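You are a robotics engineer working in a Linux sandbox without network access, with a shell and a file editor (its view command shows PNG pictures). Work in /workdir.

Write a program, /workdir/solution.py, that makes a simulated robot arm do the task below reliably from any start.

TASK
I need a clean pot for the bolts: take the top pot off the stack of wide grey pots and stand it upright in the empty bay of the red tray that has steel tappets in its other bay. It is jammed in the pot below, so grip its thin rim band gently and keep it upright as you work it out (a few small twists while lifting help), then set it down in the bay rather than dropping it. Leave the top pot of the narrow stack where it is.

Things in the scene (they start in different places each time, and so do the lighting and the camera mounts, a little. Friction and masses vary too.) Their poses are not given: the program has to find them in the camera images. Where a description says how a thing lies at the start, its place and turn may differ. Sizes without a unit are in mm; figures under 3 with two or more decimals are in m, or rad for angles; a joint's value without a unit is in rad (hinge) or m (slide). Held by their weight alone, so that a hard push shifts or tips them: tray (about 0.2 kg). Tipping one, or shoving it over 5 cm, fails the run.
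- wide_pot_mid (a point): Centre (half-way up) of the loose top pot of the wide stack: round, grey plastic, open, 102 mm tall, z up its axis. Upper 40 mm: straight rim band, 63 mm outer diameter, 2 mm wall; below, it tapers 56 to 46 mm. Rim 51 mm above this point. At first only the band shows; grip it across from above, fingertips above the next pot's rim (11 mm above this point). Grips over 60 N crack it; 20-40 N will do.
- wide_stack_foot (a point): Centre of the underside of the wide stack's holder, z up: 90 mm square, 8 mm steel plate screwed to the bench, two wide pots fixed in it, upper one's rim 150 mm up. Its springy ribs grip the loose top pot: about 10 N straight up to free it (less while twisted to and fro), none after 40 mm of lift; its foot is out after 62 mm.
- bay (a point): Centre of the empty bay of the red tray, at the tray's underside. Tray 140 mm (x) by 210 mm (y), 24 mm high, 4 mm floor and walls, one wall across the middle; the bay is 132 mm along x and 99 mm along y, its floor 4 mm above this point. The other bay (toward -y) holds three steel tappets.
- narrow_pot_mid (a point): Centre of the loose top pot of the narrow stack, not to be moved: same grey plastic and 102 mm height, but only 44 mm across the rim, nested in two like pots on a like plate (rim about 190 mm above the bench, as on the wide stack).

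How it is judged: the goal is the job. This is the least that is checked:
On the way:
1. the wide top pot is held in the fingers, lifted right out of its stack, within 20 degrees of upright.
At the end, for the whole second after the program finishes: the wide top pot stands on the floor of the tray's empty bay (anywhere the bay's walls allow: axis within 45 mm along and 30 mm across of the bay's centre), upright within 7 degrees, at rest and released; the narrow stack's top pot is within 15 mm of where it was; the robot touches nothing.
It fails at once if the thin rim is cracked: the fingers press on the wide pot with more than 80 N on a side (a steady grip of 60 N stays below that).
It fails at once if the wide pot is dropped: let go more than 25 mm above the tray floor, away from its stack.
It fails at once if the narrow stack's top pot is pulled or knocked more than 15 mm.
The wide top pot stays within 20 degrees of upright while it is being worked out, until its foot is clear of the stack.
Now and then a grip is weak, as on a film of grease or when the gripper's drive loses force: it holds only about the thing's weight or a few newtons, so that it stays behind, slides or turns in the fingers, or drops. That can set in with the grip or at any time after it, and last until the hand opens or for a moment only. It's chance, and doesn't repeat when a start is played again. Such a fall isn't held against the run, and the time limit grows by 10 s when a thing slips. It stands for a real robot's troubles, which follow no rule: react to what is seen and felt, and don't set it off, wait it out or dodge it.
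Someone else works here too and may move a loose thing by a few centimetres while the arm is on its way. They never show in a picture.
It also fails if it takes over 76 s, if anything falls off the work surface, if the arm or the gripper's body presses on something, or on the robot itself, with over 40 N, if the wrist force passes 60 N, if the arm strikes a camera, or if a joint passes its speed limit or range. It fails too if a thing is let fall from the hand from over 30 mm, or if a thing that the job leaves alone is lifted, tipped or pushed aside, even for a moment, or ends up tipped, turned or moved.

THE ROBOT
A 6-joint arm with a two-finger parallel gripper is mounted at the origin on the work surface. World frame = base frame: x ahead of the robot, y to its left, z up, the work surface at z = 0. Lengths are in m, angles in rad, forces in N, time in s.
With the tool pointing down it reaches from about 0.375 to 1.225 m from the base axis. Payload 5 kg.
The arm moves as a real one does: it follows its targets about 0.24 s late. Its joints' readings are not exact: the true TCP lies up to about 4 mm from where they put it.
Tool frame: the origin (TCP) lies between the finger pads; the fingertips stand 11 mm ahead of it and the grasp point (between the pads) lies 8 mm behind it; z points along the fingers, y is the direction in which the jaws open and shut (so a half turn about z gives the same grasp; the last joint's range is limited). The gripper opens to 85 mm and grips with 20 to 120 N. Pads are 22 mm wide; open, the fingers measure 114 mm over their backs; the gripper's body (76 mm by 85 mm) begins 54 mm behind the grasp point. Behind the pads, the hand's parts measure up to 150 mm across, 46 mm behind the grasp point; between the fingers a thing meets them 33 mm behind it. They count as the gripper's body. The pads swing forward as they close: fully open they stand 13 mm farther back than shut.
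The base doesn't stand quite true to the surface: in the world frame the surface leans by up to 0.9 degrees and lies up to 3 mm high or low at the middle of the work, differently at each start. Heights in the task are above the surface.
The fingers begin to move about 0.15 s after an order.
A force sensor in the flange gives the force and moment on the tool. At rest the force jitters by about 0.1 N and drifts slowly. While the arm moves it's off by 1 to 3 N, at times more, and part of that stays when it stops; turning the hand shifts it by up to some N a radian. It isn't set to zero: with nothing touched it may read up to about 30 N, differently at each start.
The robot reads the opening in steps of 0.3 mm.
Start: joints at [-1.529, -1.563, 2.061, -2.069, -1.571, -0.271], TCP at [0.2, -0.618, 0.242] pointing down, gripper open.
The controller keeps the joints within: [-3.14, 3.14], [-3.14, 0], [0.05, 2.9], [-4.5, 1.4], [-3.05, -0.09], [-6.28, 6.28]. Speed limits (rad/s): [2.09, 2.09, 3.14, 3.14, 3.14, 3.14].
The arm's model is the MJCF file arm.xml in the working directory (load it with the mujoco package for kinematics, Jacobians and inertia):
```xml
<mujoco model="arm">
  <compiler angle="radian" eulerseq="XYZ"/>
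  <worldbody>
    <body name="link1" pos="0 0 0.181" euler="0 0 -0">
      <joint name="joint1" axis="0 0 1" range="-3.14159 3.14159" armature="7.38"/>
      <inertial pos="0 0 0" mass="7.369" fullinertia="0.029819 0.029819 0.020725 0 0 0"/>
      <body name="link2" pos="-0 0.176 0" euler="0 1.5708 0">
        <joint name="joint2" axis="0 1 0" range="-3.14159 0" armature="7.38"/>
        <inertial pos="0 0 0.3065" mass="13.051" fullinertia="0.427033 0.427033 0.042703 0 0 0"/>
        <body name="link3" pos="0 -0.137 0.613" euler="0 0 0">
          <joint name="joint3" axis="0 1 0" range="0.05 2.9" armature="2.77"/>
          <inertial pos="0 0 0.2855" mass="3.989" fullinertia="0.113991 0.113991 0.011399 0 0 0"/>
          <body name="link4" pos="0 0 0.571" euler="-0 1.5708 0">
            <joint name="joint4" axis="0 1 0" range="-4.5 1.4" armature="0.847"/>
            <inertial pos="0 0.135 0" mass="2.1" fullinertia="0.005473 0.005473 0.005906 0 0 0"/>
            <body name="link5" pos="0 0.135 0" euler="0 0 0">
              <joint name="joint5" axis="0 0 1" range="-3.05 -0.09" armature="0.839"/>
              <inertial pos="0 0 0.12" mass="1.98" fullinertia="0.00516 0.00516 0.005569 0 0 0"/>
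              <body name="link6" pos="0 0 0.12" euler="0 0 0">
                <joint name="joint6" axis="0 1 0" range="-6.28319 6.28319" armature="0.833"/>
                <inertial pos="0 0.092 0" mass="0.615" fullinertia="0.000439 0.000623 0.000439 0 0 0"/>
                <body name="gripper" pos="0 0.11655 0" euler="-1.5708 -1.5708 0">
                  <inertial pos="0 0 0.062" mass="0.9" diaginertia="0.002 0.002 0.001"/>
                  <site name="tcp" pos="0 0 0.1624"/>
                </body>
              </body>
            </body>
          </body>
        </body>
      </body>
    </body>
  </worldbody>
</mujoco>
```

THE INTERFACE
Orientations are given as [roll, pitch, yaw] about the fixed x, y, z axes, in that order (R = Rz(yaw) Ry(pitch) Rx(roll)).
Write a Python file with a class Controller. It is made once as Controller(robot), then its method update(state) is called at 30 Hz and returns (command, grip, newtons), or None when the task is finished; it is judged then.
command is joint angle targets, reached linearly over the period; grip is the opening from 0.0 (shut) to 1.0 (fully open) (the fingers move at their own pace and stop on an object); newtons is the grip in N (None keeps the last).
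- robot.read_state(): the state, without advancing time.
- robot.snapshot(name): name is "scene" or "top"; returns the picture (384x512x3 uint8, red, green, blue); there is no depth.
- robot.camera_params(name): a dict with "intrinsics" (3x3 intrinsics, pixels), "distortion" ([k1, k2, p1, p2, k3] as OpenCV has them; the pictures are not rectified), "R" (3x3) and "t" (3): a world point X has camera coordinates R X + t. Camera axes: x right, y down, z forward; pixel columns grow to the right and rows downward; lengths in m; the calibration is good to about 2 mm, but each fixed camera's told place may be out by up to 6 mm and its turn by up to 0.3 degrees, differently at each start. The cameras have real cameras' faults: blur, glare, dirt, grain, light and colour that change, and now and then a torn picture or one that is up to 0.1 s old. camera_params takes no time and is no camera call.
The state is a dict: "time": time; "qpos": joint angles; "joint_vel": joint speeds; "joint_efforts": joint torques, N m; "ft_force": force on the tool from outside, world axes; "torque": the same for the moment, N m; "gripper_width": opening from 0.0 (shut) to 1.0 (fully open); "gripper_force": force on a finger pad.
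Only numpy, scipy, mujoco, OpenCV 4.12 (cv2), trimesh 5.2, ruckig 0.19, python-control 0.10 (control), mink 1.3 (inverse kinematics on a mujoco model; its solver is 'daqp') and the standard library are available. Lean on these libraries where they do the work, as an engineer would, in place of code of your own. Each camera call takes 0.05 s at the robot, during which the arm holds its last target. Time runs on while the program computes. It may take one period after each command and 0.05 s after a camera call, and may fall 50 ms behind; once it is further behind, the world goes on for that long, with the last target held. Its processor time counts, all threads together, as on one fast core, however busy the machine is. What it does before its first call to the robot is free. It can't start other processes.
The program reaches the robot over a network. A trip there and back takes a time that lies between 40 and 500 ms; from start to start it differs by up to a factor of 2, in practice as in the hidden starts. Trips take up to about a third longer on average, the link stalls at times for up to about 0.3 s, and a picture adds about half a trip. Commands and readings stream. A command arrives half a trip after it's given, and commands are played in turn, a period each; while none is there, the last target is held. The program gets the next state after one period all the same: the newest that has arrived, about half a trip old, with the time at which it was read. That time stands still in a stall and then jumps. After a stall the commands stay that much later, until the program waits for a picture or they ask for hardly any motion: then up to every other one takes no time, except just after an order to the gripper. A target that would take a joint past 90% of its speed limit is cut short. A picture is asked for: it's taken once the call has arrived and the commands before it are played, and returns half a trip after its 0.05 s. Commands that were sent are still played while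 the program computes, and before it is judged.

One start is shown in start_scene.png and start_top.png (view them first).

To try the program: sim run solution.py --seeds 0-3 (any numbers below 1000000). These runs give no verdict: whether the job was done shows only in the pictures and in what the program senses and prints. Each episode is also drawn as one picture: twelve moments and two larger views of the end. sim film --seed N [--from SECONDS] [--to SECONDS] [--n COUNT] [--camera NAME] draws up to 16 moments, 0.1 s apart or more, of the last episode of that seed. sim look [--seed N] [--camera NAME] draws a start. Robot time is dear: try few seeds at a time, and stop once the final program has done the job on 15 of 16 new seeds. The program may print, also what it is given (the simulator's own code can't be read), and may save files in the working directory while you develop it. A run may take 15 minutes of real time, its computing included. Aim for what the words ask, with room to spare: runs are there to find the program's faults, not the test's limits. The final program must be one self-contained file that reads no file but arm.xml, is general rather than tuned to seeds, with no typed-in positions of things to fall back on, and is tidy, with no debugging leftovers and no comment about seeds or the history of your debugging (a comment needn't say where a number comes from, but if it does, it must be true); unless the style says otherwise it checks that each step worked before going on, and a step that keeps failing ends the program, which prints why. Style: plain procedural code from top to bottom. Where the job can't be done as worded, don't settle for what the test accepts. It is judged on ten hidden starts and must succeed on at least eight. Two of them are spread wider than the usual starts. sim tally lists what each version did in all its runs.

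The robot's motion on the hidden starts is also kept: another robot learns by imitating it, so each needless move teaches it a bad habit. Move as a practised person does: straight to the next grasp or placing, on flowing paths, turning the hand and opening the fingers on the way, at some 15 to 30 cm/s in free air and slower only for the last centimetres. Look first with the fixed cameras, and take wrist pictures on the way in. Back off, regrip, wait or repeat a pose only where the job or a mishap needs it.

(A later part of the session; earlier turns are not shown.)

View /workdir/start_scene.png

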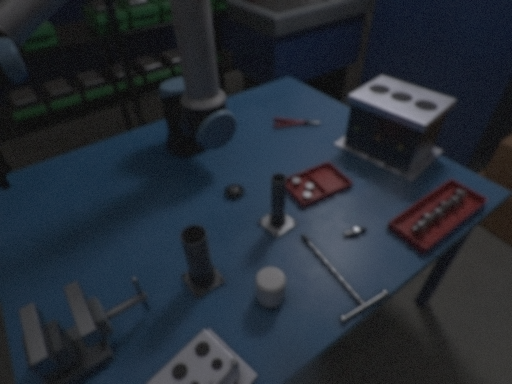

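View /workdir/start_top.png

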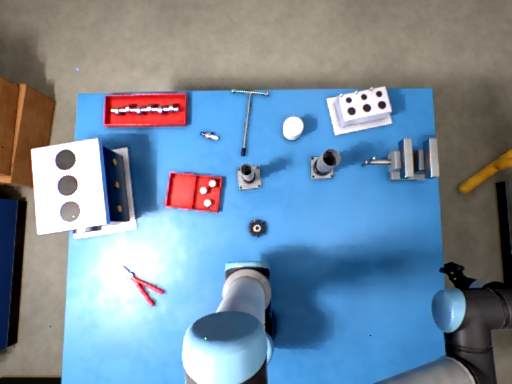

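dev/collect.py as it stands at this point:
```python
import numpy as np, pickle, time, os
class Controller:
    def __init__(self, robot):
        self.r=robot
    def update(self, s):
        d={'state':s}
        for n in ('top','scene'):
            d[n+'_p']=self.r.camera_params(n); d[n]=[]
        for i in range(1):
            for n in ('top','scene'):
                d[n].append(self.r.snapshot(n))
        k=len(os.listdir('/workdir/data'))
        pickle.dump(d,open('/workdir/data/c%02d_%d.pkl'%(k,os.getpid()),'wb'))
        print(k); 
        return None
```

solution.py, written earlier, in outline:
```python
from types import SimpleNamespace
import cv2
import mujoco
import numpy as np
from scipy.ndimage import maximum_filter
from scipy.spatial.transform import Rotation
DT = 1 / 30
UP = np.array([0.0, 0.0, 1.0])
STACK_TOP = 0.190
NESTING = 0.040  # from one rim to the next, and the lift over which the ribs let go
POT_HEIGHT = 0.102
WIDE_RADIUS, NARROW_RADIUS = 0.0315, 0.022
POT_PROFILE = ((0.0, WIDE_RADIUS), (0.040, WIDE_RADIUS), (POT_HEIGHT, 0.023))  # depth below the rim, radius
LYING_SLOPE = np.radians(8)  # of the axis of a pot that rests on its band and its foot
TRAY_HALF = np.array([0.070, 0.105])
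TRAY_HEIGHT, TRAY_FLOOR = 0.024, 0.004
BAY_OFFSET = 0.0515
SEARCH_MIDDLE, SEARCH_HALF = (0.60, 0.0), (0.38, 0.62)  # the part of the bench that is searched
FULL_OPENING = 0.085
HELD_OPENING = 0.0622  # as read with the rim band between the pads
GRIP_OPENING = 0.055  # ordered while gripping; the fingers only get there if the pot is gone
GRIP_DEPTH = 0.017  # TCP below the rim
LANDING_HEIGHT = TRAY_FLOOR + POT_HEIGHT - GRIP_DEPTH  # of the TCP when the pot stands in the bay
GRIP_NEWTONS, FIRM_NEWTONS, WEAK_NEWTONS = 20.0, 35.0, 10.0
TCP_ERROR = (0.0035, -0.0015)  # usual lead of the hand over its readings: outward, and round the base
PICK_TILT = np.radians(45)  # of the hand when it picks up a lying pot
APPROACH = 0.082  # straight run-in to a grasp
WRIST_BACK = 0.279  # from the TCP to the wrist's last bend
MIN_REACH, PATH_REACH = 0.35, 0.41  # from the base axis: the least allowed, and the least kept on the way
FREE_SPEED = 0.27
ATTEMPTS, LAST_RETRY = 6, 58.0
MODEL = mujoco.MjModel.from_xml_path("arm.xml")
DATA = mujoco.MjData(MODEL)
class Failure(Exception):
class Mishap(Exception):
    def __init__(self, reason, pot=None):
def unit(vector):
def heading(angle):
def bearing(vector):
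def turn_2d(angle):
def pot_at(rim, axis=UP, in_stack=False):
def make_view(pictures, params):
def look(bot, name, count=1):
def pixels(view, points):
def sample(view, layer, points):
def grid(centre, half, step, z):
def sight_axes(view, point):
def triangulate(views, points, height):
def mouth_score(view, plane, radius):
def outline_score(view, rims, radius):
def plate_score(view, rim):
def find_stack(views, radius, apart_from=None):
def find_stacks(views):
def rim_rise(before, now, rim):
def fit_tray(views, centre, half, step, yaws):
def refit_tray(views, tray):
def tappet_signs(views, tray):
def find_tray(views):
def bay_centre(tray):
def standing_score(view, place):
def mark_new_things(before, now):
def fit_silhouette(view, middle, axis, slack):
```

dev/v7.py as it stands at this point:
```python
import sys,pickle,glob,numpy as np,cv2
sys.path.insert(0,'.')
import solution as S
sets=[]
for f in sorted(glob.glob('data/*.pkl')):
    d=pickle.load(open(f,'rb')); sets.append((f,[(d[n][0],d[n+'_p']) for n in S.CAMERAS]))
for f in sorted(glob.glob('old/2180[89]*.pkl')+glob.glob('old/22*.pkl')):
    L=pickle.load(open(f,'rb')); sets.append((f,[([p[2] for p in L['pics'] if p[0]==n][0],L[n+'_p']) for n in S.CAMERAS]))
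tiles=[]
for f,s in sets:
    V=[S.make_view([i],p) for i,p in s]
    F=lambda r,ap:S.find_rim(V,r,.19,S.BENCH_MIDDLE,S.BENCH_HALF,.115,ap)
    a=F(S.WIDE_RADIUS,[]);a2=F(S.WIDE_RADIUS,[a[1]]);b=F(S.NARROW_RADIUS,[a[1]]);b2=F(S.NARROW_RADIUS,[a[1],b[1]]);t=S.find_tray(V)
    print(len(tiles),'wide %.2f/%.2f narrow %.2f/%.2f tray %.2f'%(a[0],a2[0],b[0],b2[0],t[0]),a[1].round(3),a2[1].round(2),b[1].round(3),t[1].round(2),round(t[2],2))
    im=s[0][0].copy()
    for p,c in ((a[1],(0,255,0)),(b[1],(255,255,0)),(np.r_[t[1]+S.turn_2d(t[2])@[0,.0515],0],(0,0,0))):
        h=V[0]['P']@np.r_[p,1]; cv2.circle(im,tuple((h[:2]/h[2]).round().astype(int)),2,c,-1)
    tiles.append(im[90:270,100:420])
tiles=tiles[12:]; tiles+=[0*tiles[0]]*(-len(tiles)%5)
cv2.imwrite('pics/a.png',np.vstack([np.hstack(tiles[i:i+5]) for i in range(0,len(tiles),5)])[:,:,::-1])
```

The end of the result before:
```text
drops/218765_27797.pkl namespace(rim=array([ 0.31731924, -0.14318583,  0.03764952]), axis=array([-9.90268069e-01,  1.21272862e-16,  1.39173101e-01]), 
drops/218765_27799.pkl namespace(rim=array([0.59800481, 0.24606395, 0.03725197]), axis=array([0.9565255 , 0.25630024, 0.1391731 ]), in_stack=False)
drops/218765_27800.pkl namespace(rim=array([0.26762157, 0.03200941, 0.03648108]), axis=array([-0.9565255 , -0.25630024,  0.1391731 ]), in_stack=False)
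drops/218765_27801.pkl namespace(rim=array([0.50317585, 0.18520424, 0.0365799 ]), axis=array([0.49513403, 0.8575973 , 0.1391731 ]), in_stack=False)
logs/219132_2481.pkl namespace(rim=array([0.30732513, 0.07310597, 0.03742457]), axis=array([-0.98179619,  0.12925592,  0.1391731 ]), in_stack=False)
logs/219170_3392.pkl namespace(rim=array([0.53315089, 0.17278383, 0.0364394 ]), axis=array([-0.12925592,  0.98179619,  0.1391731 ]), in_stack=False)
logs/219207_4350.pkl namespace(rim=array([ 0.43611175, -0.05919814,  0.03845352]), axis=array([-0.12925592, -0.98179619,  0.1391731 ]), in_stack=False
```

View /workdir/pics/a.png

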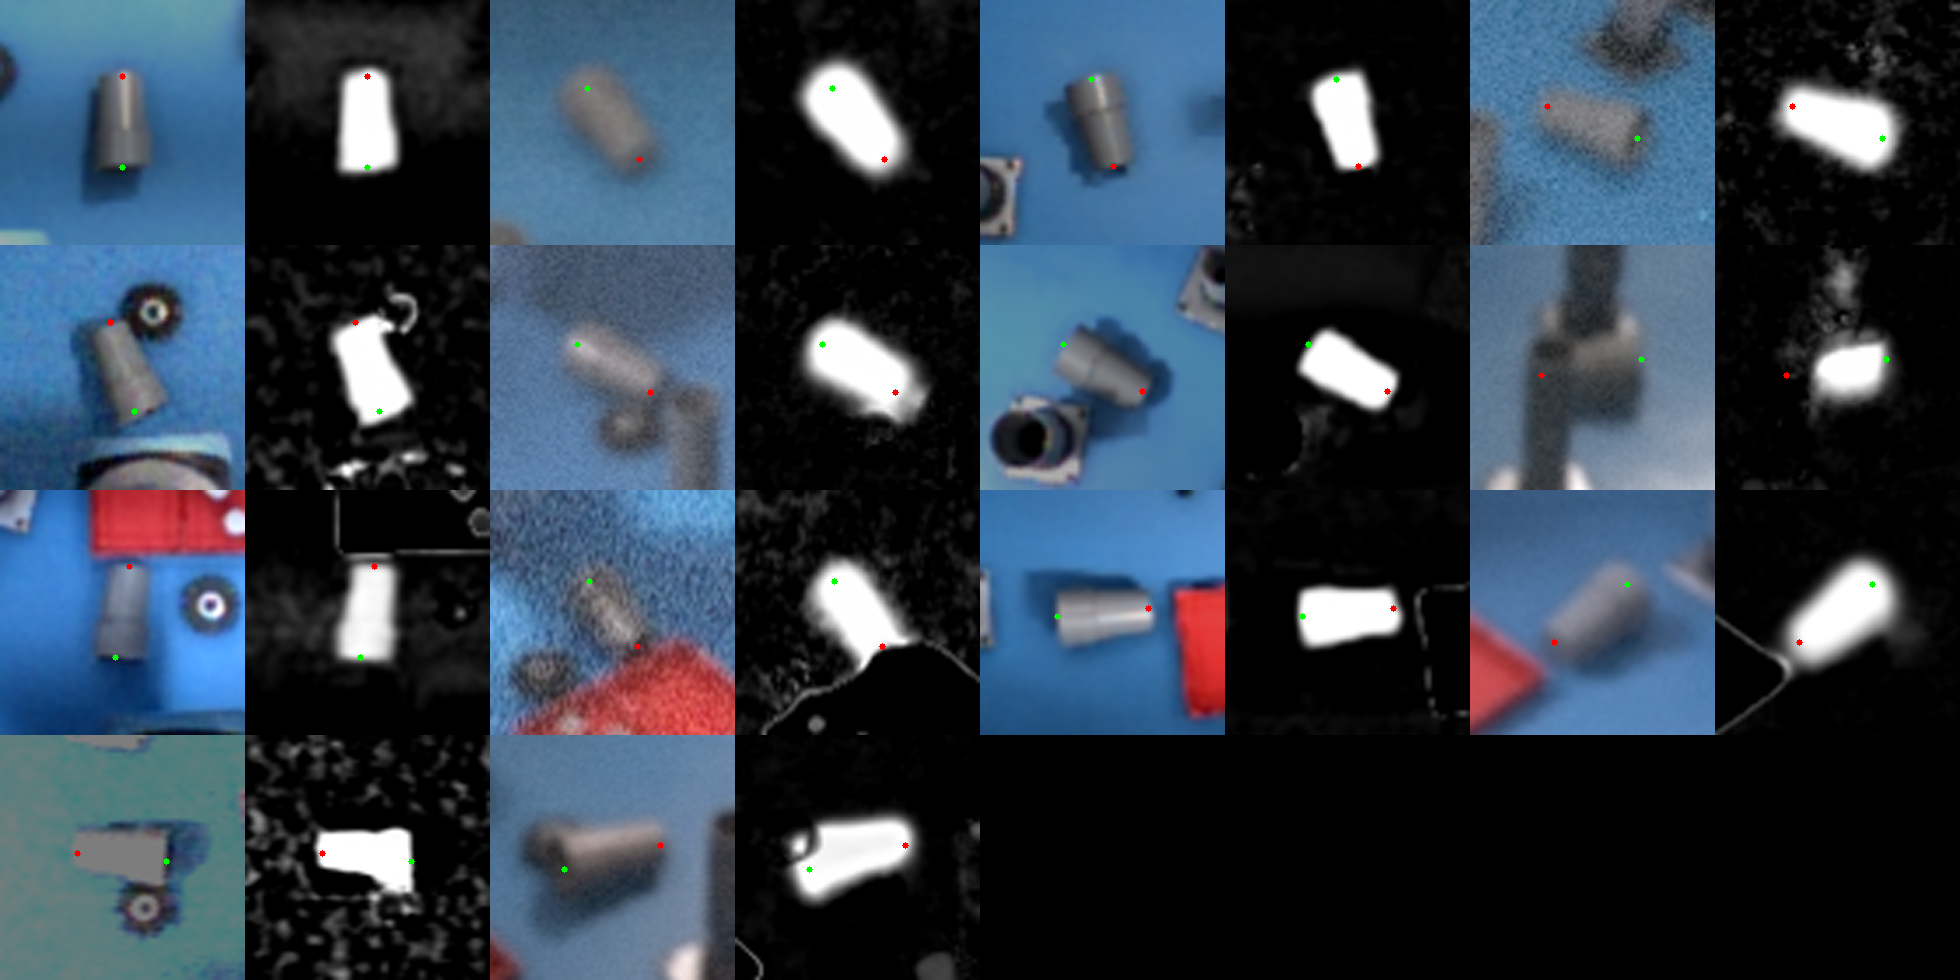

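```bash
cd /workdir; sim run solution.py --seeds 300-307
```

```text
seed 300: ran (15.26 s, 0.35 s of it while the program computed)
  peaks (forces smoothed over 0.04 s; joint_speed as a share of its limit): {'wrist_N': 16.46, 'joint_speed': 0.46}
  printed:
    Done: the pot stands in the bay.
seed 301: ran (5.77 s, 0.95 s of it while the program computed)
  peaks (forces smoothed over 0.04 s; joint_speed as a share of its limit): {'wrist_N': 0.05, 'joint_speed': 0.0}
  printed:
    Stopped: the cameras do not show both stacks and the tray.
seed 302: ran (18.01 s, 0.38 s of it while the program computed)
  peaks (forces smoothed over 0.04 s; joint_speed as a share of its limit): {'wrist_N': 21.77, 'joint_speed': 0.32}
  printed:
    Done: the pot stands in the bay.
seed 303: ran (18.85 s, 0.39 s of it while the program computed)
  peaks (forces smoothed over 0.04 s; joint_speed as a share of its limit): {'wrist_N': 14.53, 'joint_speed': 0.33}
  printed:
    Done: the pot stands in the bay.
seed 304: ran (16.52 s, 0.38 s of it while the program computed)
  peaks (forces smoothed over 0.04 s; joint_speed as a share of its limit): {'wrist_N': 19.74, 'joint_speed': 0.38}
  printed:
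    Done: the pot stands in the bay.
seed 305: ran (18.49 s, 0.31 s of it while the program computed)
  peaks (forces smoothed over 0.04 s; joint_speed as a share of its limit): {'wrist_N': 34.25, 'joint_speed': 0.34}
  printed:
    At 6.4 s: the grip is too weak to pull the pot out.
    Done: the pot stands in the bay.
seed 306: ran (17.82 s, 0.34 s of it while the program computed)
  peaks (forces smoothed over 0.04 s; joint_speed as a share of its limit): {'wrist_N': 18.47, 'joint_speed': 0.31}
  printed:
    Done: the pot stands in the bay.
seed 307: ran (17.96 s, 0.36 s of it while the program computed)
  peaks (forces smoothed over 0.04 s; joint_speed as a share of its limit): {'wrist_N': 21.43, 'joint_speed': 0.33}
  printed:
    Done: the pot stands in the bay.
seed 300 drawn, picture: /workdir/pics/film_73_300.png
seed 302 drawn, picture: /workdir/pics/film_73_302.png
seed 303 drawn, picture: /workdir/pics/film_73_303.png
seed 304 drawn, picture: /workdir/pics/film_73_304.png
seed 305 drawn, picture: /workdir/pics/film_73_305.png
seed 306 drawn, picture: /workdir/pics/film_73_306.png
seed 307 drawn, picture: /workdir/pics/film_73_307.png
8 run
```

```bash
cd /workdir; sim run dev/collect.py --seeds 301 | tail -2; cat > dev/v11.py <<'E'
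import sys,pickle,glob,numpy as np,cv2
sys.path.insert(0,'.')
import solution as S
d=pickle.load(open(sorted(glob.glob('data/*.pkl'))[-1],'rb')); V=[S.make_view(d[c][:1],d[c+'_p']) for c in('top','scene')]
print(S.find_stacks(V)); t=S.find_tray(V); print(t,S.tappet_signs(V,t),S.refit_tray(V,t),S.refit_tray(V[:1],t),S.refit_tray(V[1:],t))
cv2.imwrite('pics/a.png',cv2.resize(np.vstack([np.hstack([d['top'][0],np.clip(d['scene'][0]*2.,0,255).astype('u1')]),np.dstack([np.hstack([v['red']*255 for v in V]).astype('u1')]*3)])[:,:,::-1],None,fx=1.8,fy=1.8,interpolation=cv2.INTER_CUBIC))
E
python dev/v11.py
```

View /workdir/pics/a.png

```text
    32
1 run
(namespace(score=np.float32(0.12524062), rim=array([ 0.52098598, -0.22584443,  0.18908452]), rim_in_scene=array([ 0.529, -0.227,  0.19 ])), namespace(score=np.float32(0.49906105), rim=array([0.56176663, 0.01180084, 0.1883137 ]), rim_in_scene=array([0.573, 0.007, 0.19 ])))
namespace(score=np.float32(0.86680716), centre=array([ 0.484, -0.186]), yaw=np.float64(0.22689280275926282)) [np.float32(9.5007985e-05), np.float32(0.22325402)] namespace(score=np.float32(0.86680716), centre=array([ 0.484, -0.186]), yaw=np.float64(0.22689280275926282)) namespace(score=np.float32(0.92517704), centre=array([ 0.484, -0.19 ]), yaw=np.float64(0.22689280275926282)) namespace(score=np.float32(0.9295932), centre=array([ 0.486, -0.18 ]), yaw=np.float64(0.19198621771937624))
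```

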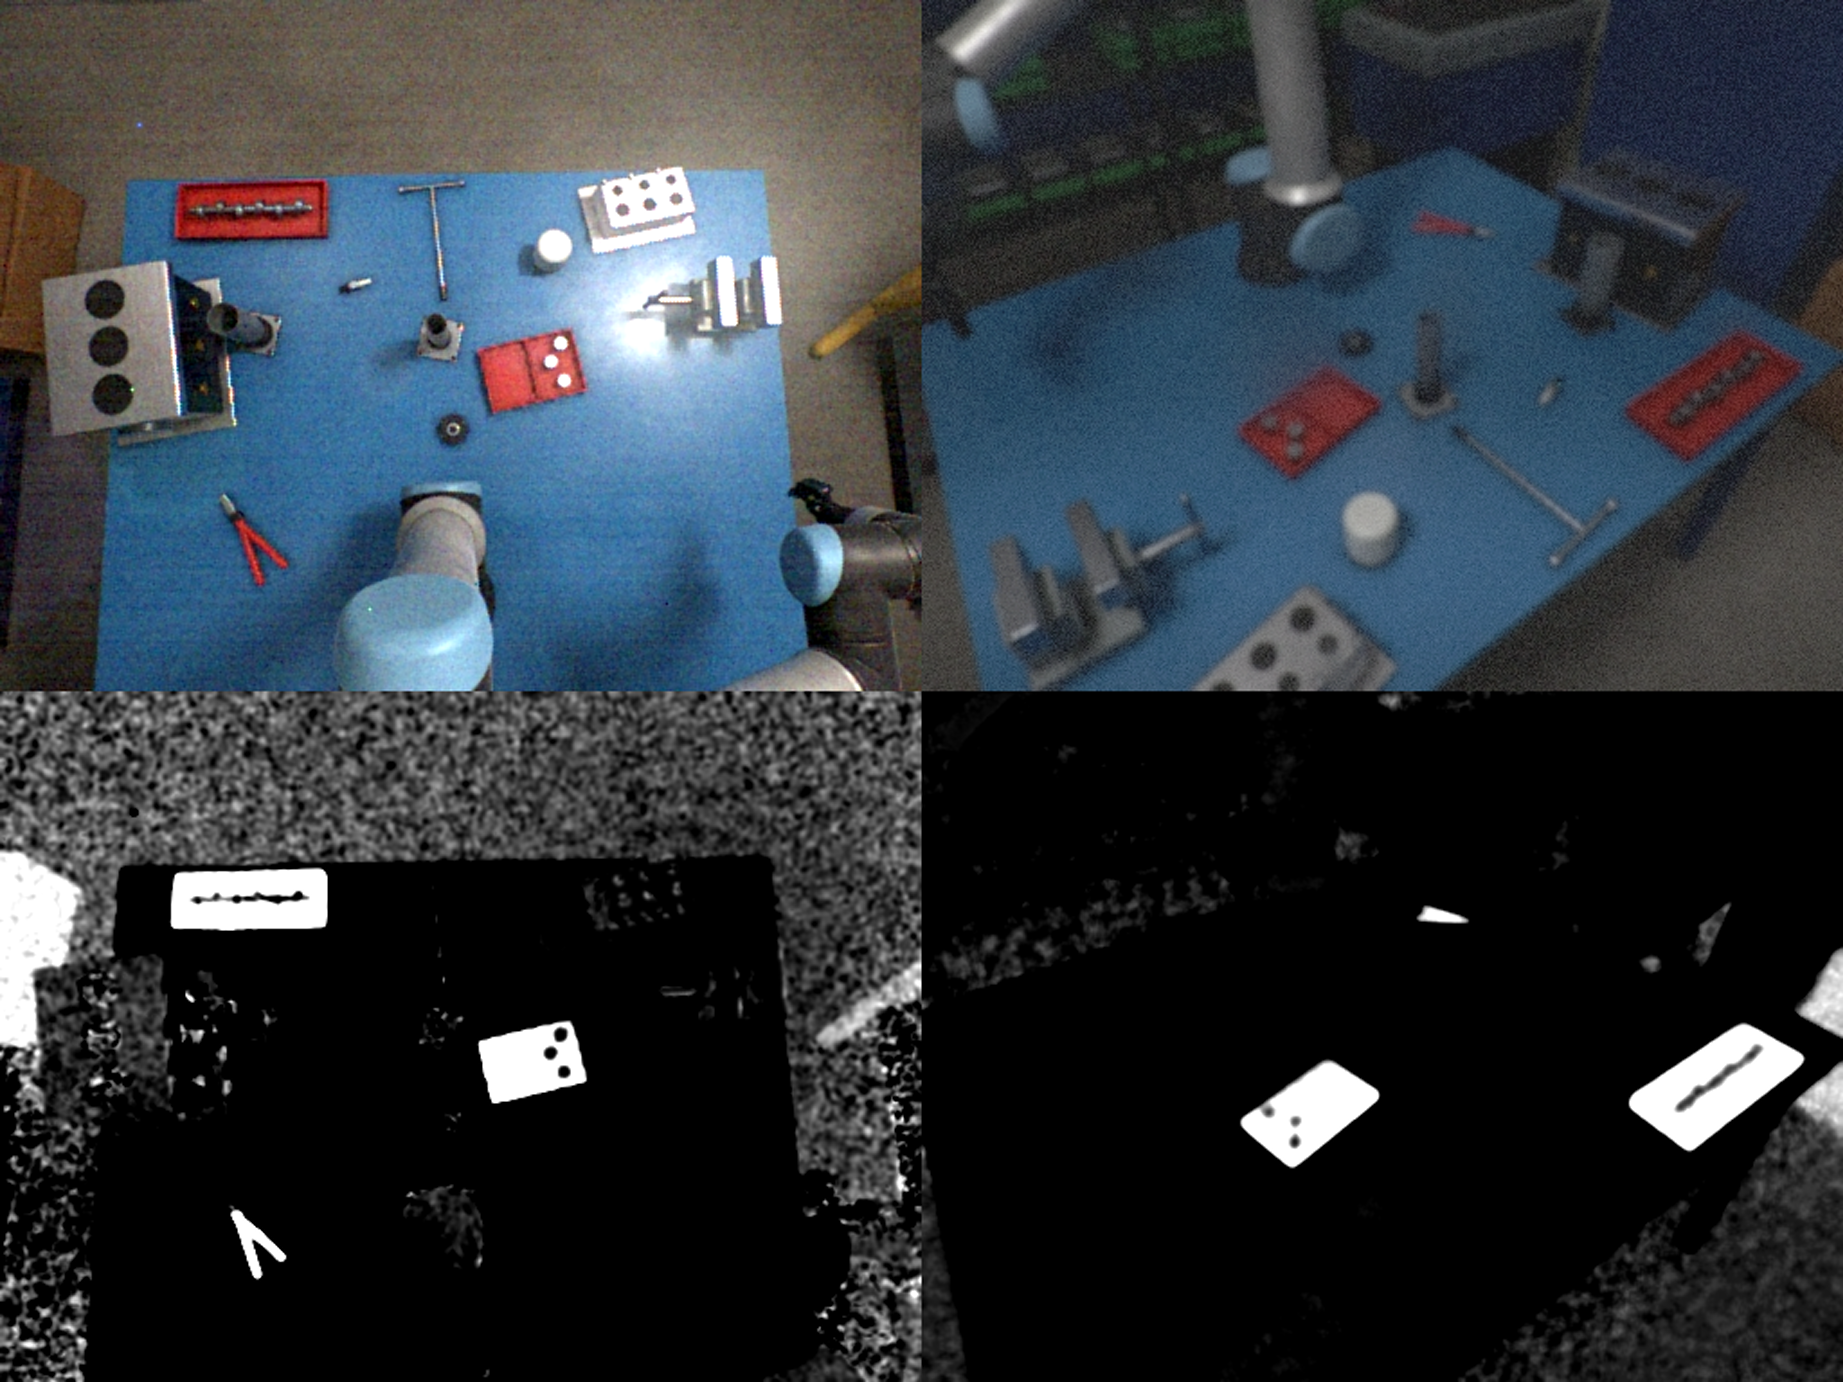

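```bash
cd /workdir; for s in $(seq 400 471); do sim look --seed $s --camera top | awk -v s=$s '{print s,$2}'; done > dev/looks.txt; python - <<'E'
import cv2,numpy as np
T=[]
for l in open('/workdir/dev/looks.txt'):
    s,f=l.split(); im=cv2.imread(f)[125:255,95:410].copy(); im=cv2.resize(im,None,fx=1,fy=1); cv2.putText(im,s,(2,125),0,0.5,(0,255,255),2); T.append(im)
cv2.imwrite('/workdir/pics/a.png',np.vstack([np.hstack(T[i:i+6]) for i in range(0,72,6)]))
E
```

View /workdir/pics/a.png

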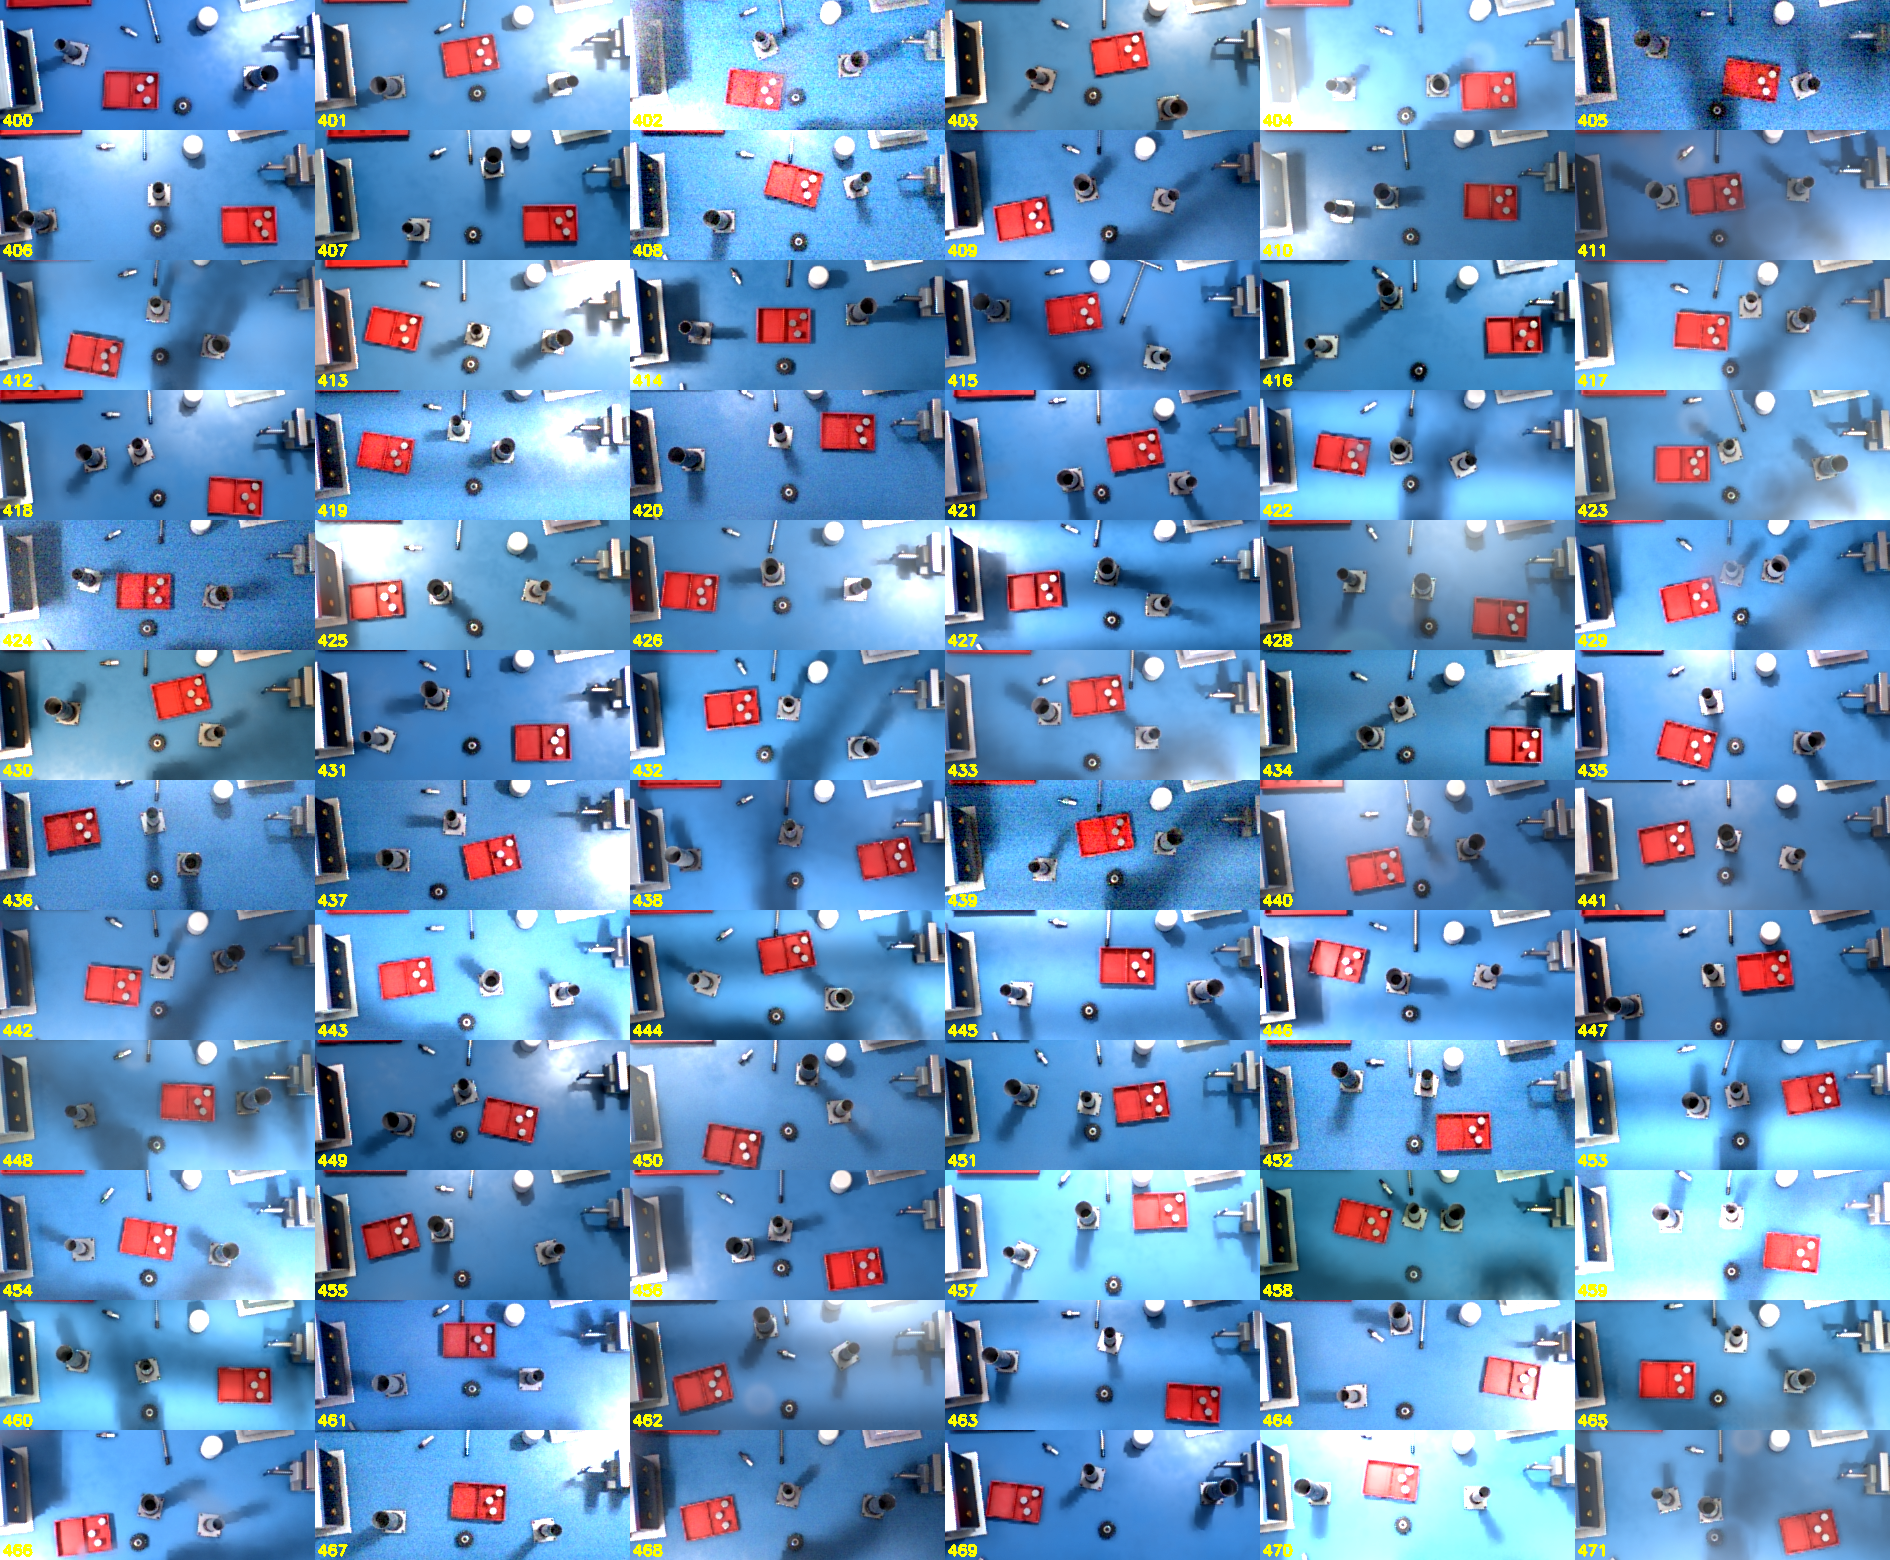

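```bash
cd /workdir; sim run dev/collect.py --seeds 406,415,447,438,470,463,430,405,414,416,431,402,404,459,429,469 | grep -c ran; cat > dev/v12.py <<'E'
import sys,pickle,glob,numpy as np,cv2,time
sys.path.insert(0,'.')
import solution as S
sets=[]
for f in sorted(glob.glob('data/*.pkl')):
    d=pickle.load(open(f,'rb')); sets.append((f,[(d[n][0],d[n+'_p']) for n in ('top','scene')]))
for f in sorted(glob.glob('old/2180[89]*.pkl')+glob.glob('old/2183*.pkl')):
    L=pickle.load(open(f,'rb')); sets.append((f,[([p[2] for p in L['pics'] if p[0]==n][0],L[n+'_p']) for n in ('top','scene')]))
tiles=[];rows=[]
for k,(f,s) in enumerate(sets):
    V=[S.make_view([i],p) for i,p in s]
    t0=time.time();w,n=S.find_stacks(V);dt=time.time()-t0
    # strongest false candidate away from both stacks
    g=S.mouth_score
    def masked(v,pl,r):
        m=g(v,pl,r)
        if pl.shape[0]>200: m[np.linalg.norm(pl-n.rim,axis=-1)<0.085]=-1
        return m
    S.mouth_score=masked; fw=S.find_stack(V,S.WIDE_RADIUS,w); fn=S.find_stack(V,S.NARROW_RADIUS,w); S.mouth_score=g
    sw=S.find_stack(V,S.WIDE_RADIUS,w).score+S.find_stack(V,S.NARROW_RADIUS,n).score
    rows.append((w.score,n.score,fw.score,fn.score,sw))
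    hard=w.score<0.45 or n.score<0.35 or k>=32 and k<49
    if hard:
        print(k,'wide %.2f/%.2f narrow %.2f/%.2f swapped %.2f tray %.2f'%(w.score,fw.score,n.score,fn.score,sw,S.find_tray(V).score),w.rim.round(3),((w.rim_in_scene-w.rim)*1e3).round(),n.rim[:2].round(2),fw.rim[:2].round(2))
        r=[]
        for v,(im,p),c in zip(V,s,(w.rim,w.rim_in_scene)):
            im=cv2.undistort(im,p['intrinsics'],p['distortion']); m=S.pixels(v,c-[0,0,.07]); t=cv2.getRectSubPix(im,(56,72),m.tolist()).astype('f4')
            t=cv2.resize(np.clip(t*110/t.mean(),0,255).astype('u1'),None,fx=3.5,fy=3.5,interpolation=cv2.INTER_CUBIC)
            for a in np.arange(12)*np.pi/6: cv2.circle(t,((S.pixels(v,c+.0315*S.heading(a))-m+[28,36])*3.5).astype(int).tolist(),1,(255,255,0),-1)
            cv2.putText(t,str(k),(2,14),0,.5,(0,255,0),1); r.append(t)
        tiles.append(np.hstack(r))
r=np.array(rows);print(dt,'min',r.min(0).round(2),'max',r.max(0).round(2),'minratio',(r[:,0]/r[:,2]).min(),(r[:,1]/r[:,3]).min(),((r[:,0]+r[:,1])/r[:,4]).min())
tiles+=[0*tiles[0]]*(-len(tiles)%5)
cv2.imwrite('pics/a.png',np.vstack([np.hstack(tiles[i:i+5]) for i in range(0,len(tiles),5)])[:,:,::-1])
E
python dev/v12.py
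```

View /workdir/pics/a.png

```text
16
1 wide 0.35/0.05 narrow 0.67/0.26 swapped 0.47 tray 0.86 [0.624 0.328 0.19 ] [ 2. -6.  0.] [ 0.44 -0.25] [ 0.63 -0.6 ]
11 wide 0.55/0.03 narrow 0.28/0.05 swapped 0.44 tray 0.74 [ 0.501 -0.31   0.188] [10. -4.  2.] [0.42 0.35] [ 0.5  -0.06]
30 wide 0.42/0.03 narrow 0.31/0.08 swapped 0.47 tray 0.80 [ 0.517 -0.117  0.189] [ 4. -6.  1.] [0.51 0.03] [0.42 0.49]
31 wide 0.43/0.06 narrow 0.60/0.06 swapped 0.35 tray 0.84 [0.403 0.363 0.192] [-13.   7.  -2.] [ 0.44 -0.3 ] [ 0.6  -0.57]
32 wide 0.13/0.04 narrow 0.50/0.08 swapped 0.14 tray 0.87 [ 0.521 -0.226  0.189] [ 8. -1.  1.] [0.56 0.01] [ 0.61 -0.57]
33 wide 0.29/0.20 narrow 0.67/0.05 swapped 0.51 tray 0.81 [0.429 0.396 0.189] [ 8. -4.  1.] [0.55 0.07] [ 0.58 -0.18]
34 wide 0.25/0.15 narrow 0.55/0.13 swapped 0.50 tray 0.77 [0.492 0.384 0.189] [ 5. -4.  1.] [ 0.6  -0.03] [0.84 0.41]
35 wide 0.20/0.05 narrow 0.73/0.22 swapped 0.46 tray 0.94 [0.58  0.378 0.189] [  5. -15.   1.] [ 0.4  -0.24] [0.64 0.51]
36 wide 0.23/0.04 narrow 0.67/0.05 swapped 0.47 tray 0.87 [0.444 0.414 0.19 ] [-5. 12. -0.] [ 0.54 -0.04] [ 0.55 -0.48]
37 wide 0.34/0.03 narrow 0.68/0.04 swapped 0.42 tray 0.92 [0.512 0.371 0.189] [ 5. -2.  1.] [ 0.51 -0.25] [0.44 0.47]
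38 wide 0.20/0.09 narrow 0.62/0.12 swapped 0.30 tray 0.87 [0.523 0.392 0.193] [-17.  19.  -3.] [ 0.61 -0.02] [0.83 0.5 ]
39 wide 0.51/0.06 narrow 0.65/0.20 swapped 0.74 tray 0.91 [0.536 0.332 0.188] [ 12. -15.   2.] [ 0.45 -0.23] [0.42 0.49]
40 wide 0.44/0.06 narrow 0.82/0.06 swapped 0.36 tray 0.84 [0.583 0.305 0.187] [ 14. -12.   3.] [ 0.43 -0.27] [ 0.6 -0.6]
41 wide 0.71/0.05 narrow 0.42/0.06 swapped 0.68 tray 0.93 [ 0.573 -0.291  0.189] [ 1. -5.  1.] [0.49 0.34] [ 0.61 -0.57]
42 wide 0.51/0.21 narrow 0.40/0.14 swapped 0.27 tray 0.86 [0.644 0.089 0.189] [ 6. -5.  1.] [0.45 0.34] [ 0.61 -0.58]
43 wide 0.50/0.05 narrow 0.42/0.17 swapped 0.39 tray 0.91 [0.595 0.141 0.191] [-5. 12. -1.] [0.43 0.35] [0.64 0.51]
44 wide 0.50/0.04 narrow 0.61/0.16 swapped 0.74 tray 0.80 [ 0.524 -0.243  0.188] [ 9. -8.  2.] [0.6  0.09] [0.83 0.34]
45 wide 0.40/0.09 narrow 0.56/0.10 swapped 0.55 tray 0.93 [ 0.448 -0.075  0.186] [ 25. -16.   4.] [0.45 0.28] [ 0.46 -0.31]
46 wide 0.47/0.03 narrow 0.65/0.13 swapped 0.40 tray 0.84 [0.569 0.24  0.189] [ 7. -3.  1.] [ 0.58 -0.  ] [0.84 0.33]
47 wide 0.57/0.06 narrow 0.31/0.07 swapped 0.58 tray 0.83 [ 0.574 -0.173  0.188] [ 9. -9.  2.] [ 0.57 -0.01] [0.43 0.49]
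48 wide 0.57/0.06 narrow 0.60/0.09 swapped 0.45 tray 0.68 [ 0.521 -0.422  0.191] [-0.  2. -1.] [0.59 0.05] [0.44 0.49]
49 wide 0.23/0.03 narrow 0.48/0.04 swapped 0.25 tray 0.94 [0.529 0.358 0.19 ] [-2.  6. -0.] [0.59 0.08] [0.84 0.41]
52 wide 0.24/0.16 narrow 0.61/0.05 swapped 0.43 tray 0.90 [0.47  0.378 0.19 ] [ 3. -4.  0.] [0.62 0.  ] [ 0.61 -0.57]
54 wide 0.33/0.03 narrow 0.54/0.04 swapped 0.32 tray 0.83 [0.463 0.261 0.189] [7. 1. 1.] [ 0.56 -0.03] [ 0.71 -0.12]
55 wide 0.46/0.05 narrow 0.30/0.06 swapped 0.55 tray 0.93 [ 0.422 -0.216  0.188] [13. -4.  2.] [0.69 0.36] [0.84 0.34]
56 wide 0.65/0.06 narrow 0.33/0.07 swapped 0.63 tray 0.70 [ 0.388 -0.335  0.19 ] [-1. -3.  0.] [0.54 0.04] [ 0.62 -0.6 ]
58 wide 0.56/0.03 narrow 0.29/0.04 swapped 0.50 tray 0.81 [0.571 0.113 0.19 ] [-0. -6.  0.] [0.54 0.35] [ 0.47 -0.37]
0.30760765075683594 min [0.13 0.28 0.02 0.04 0.14] max [0.86 0.82 0.25 0.27 0.91] minratio 1.439794 2.1853483 1.2730362
```

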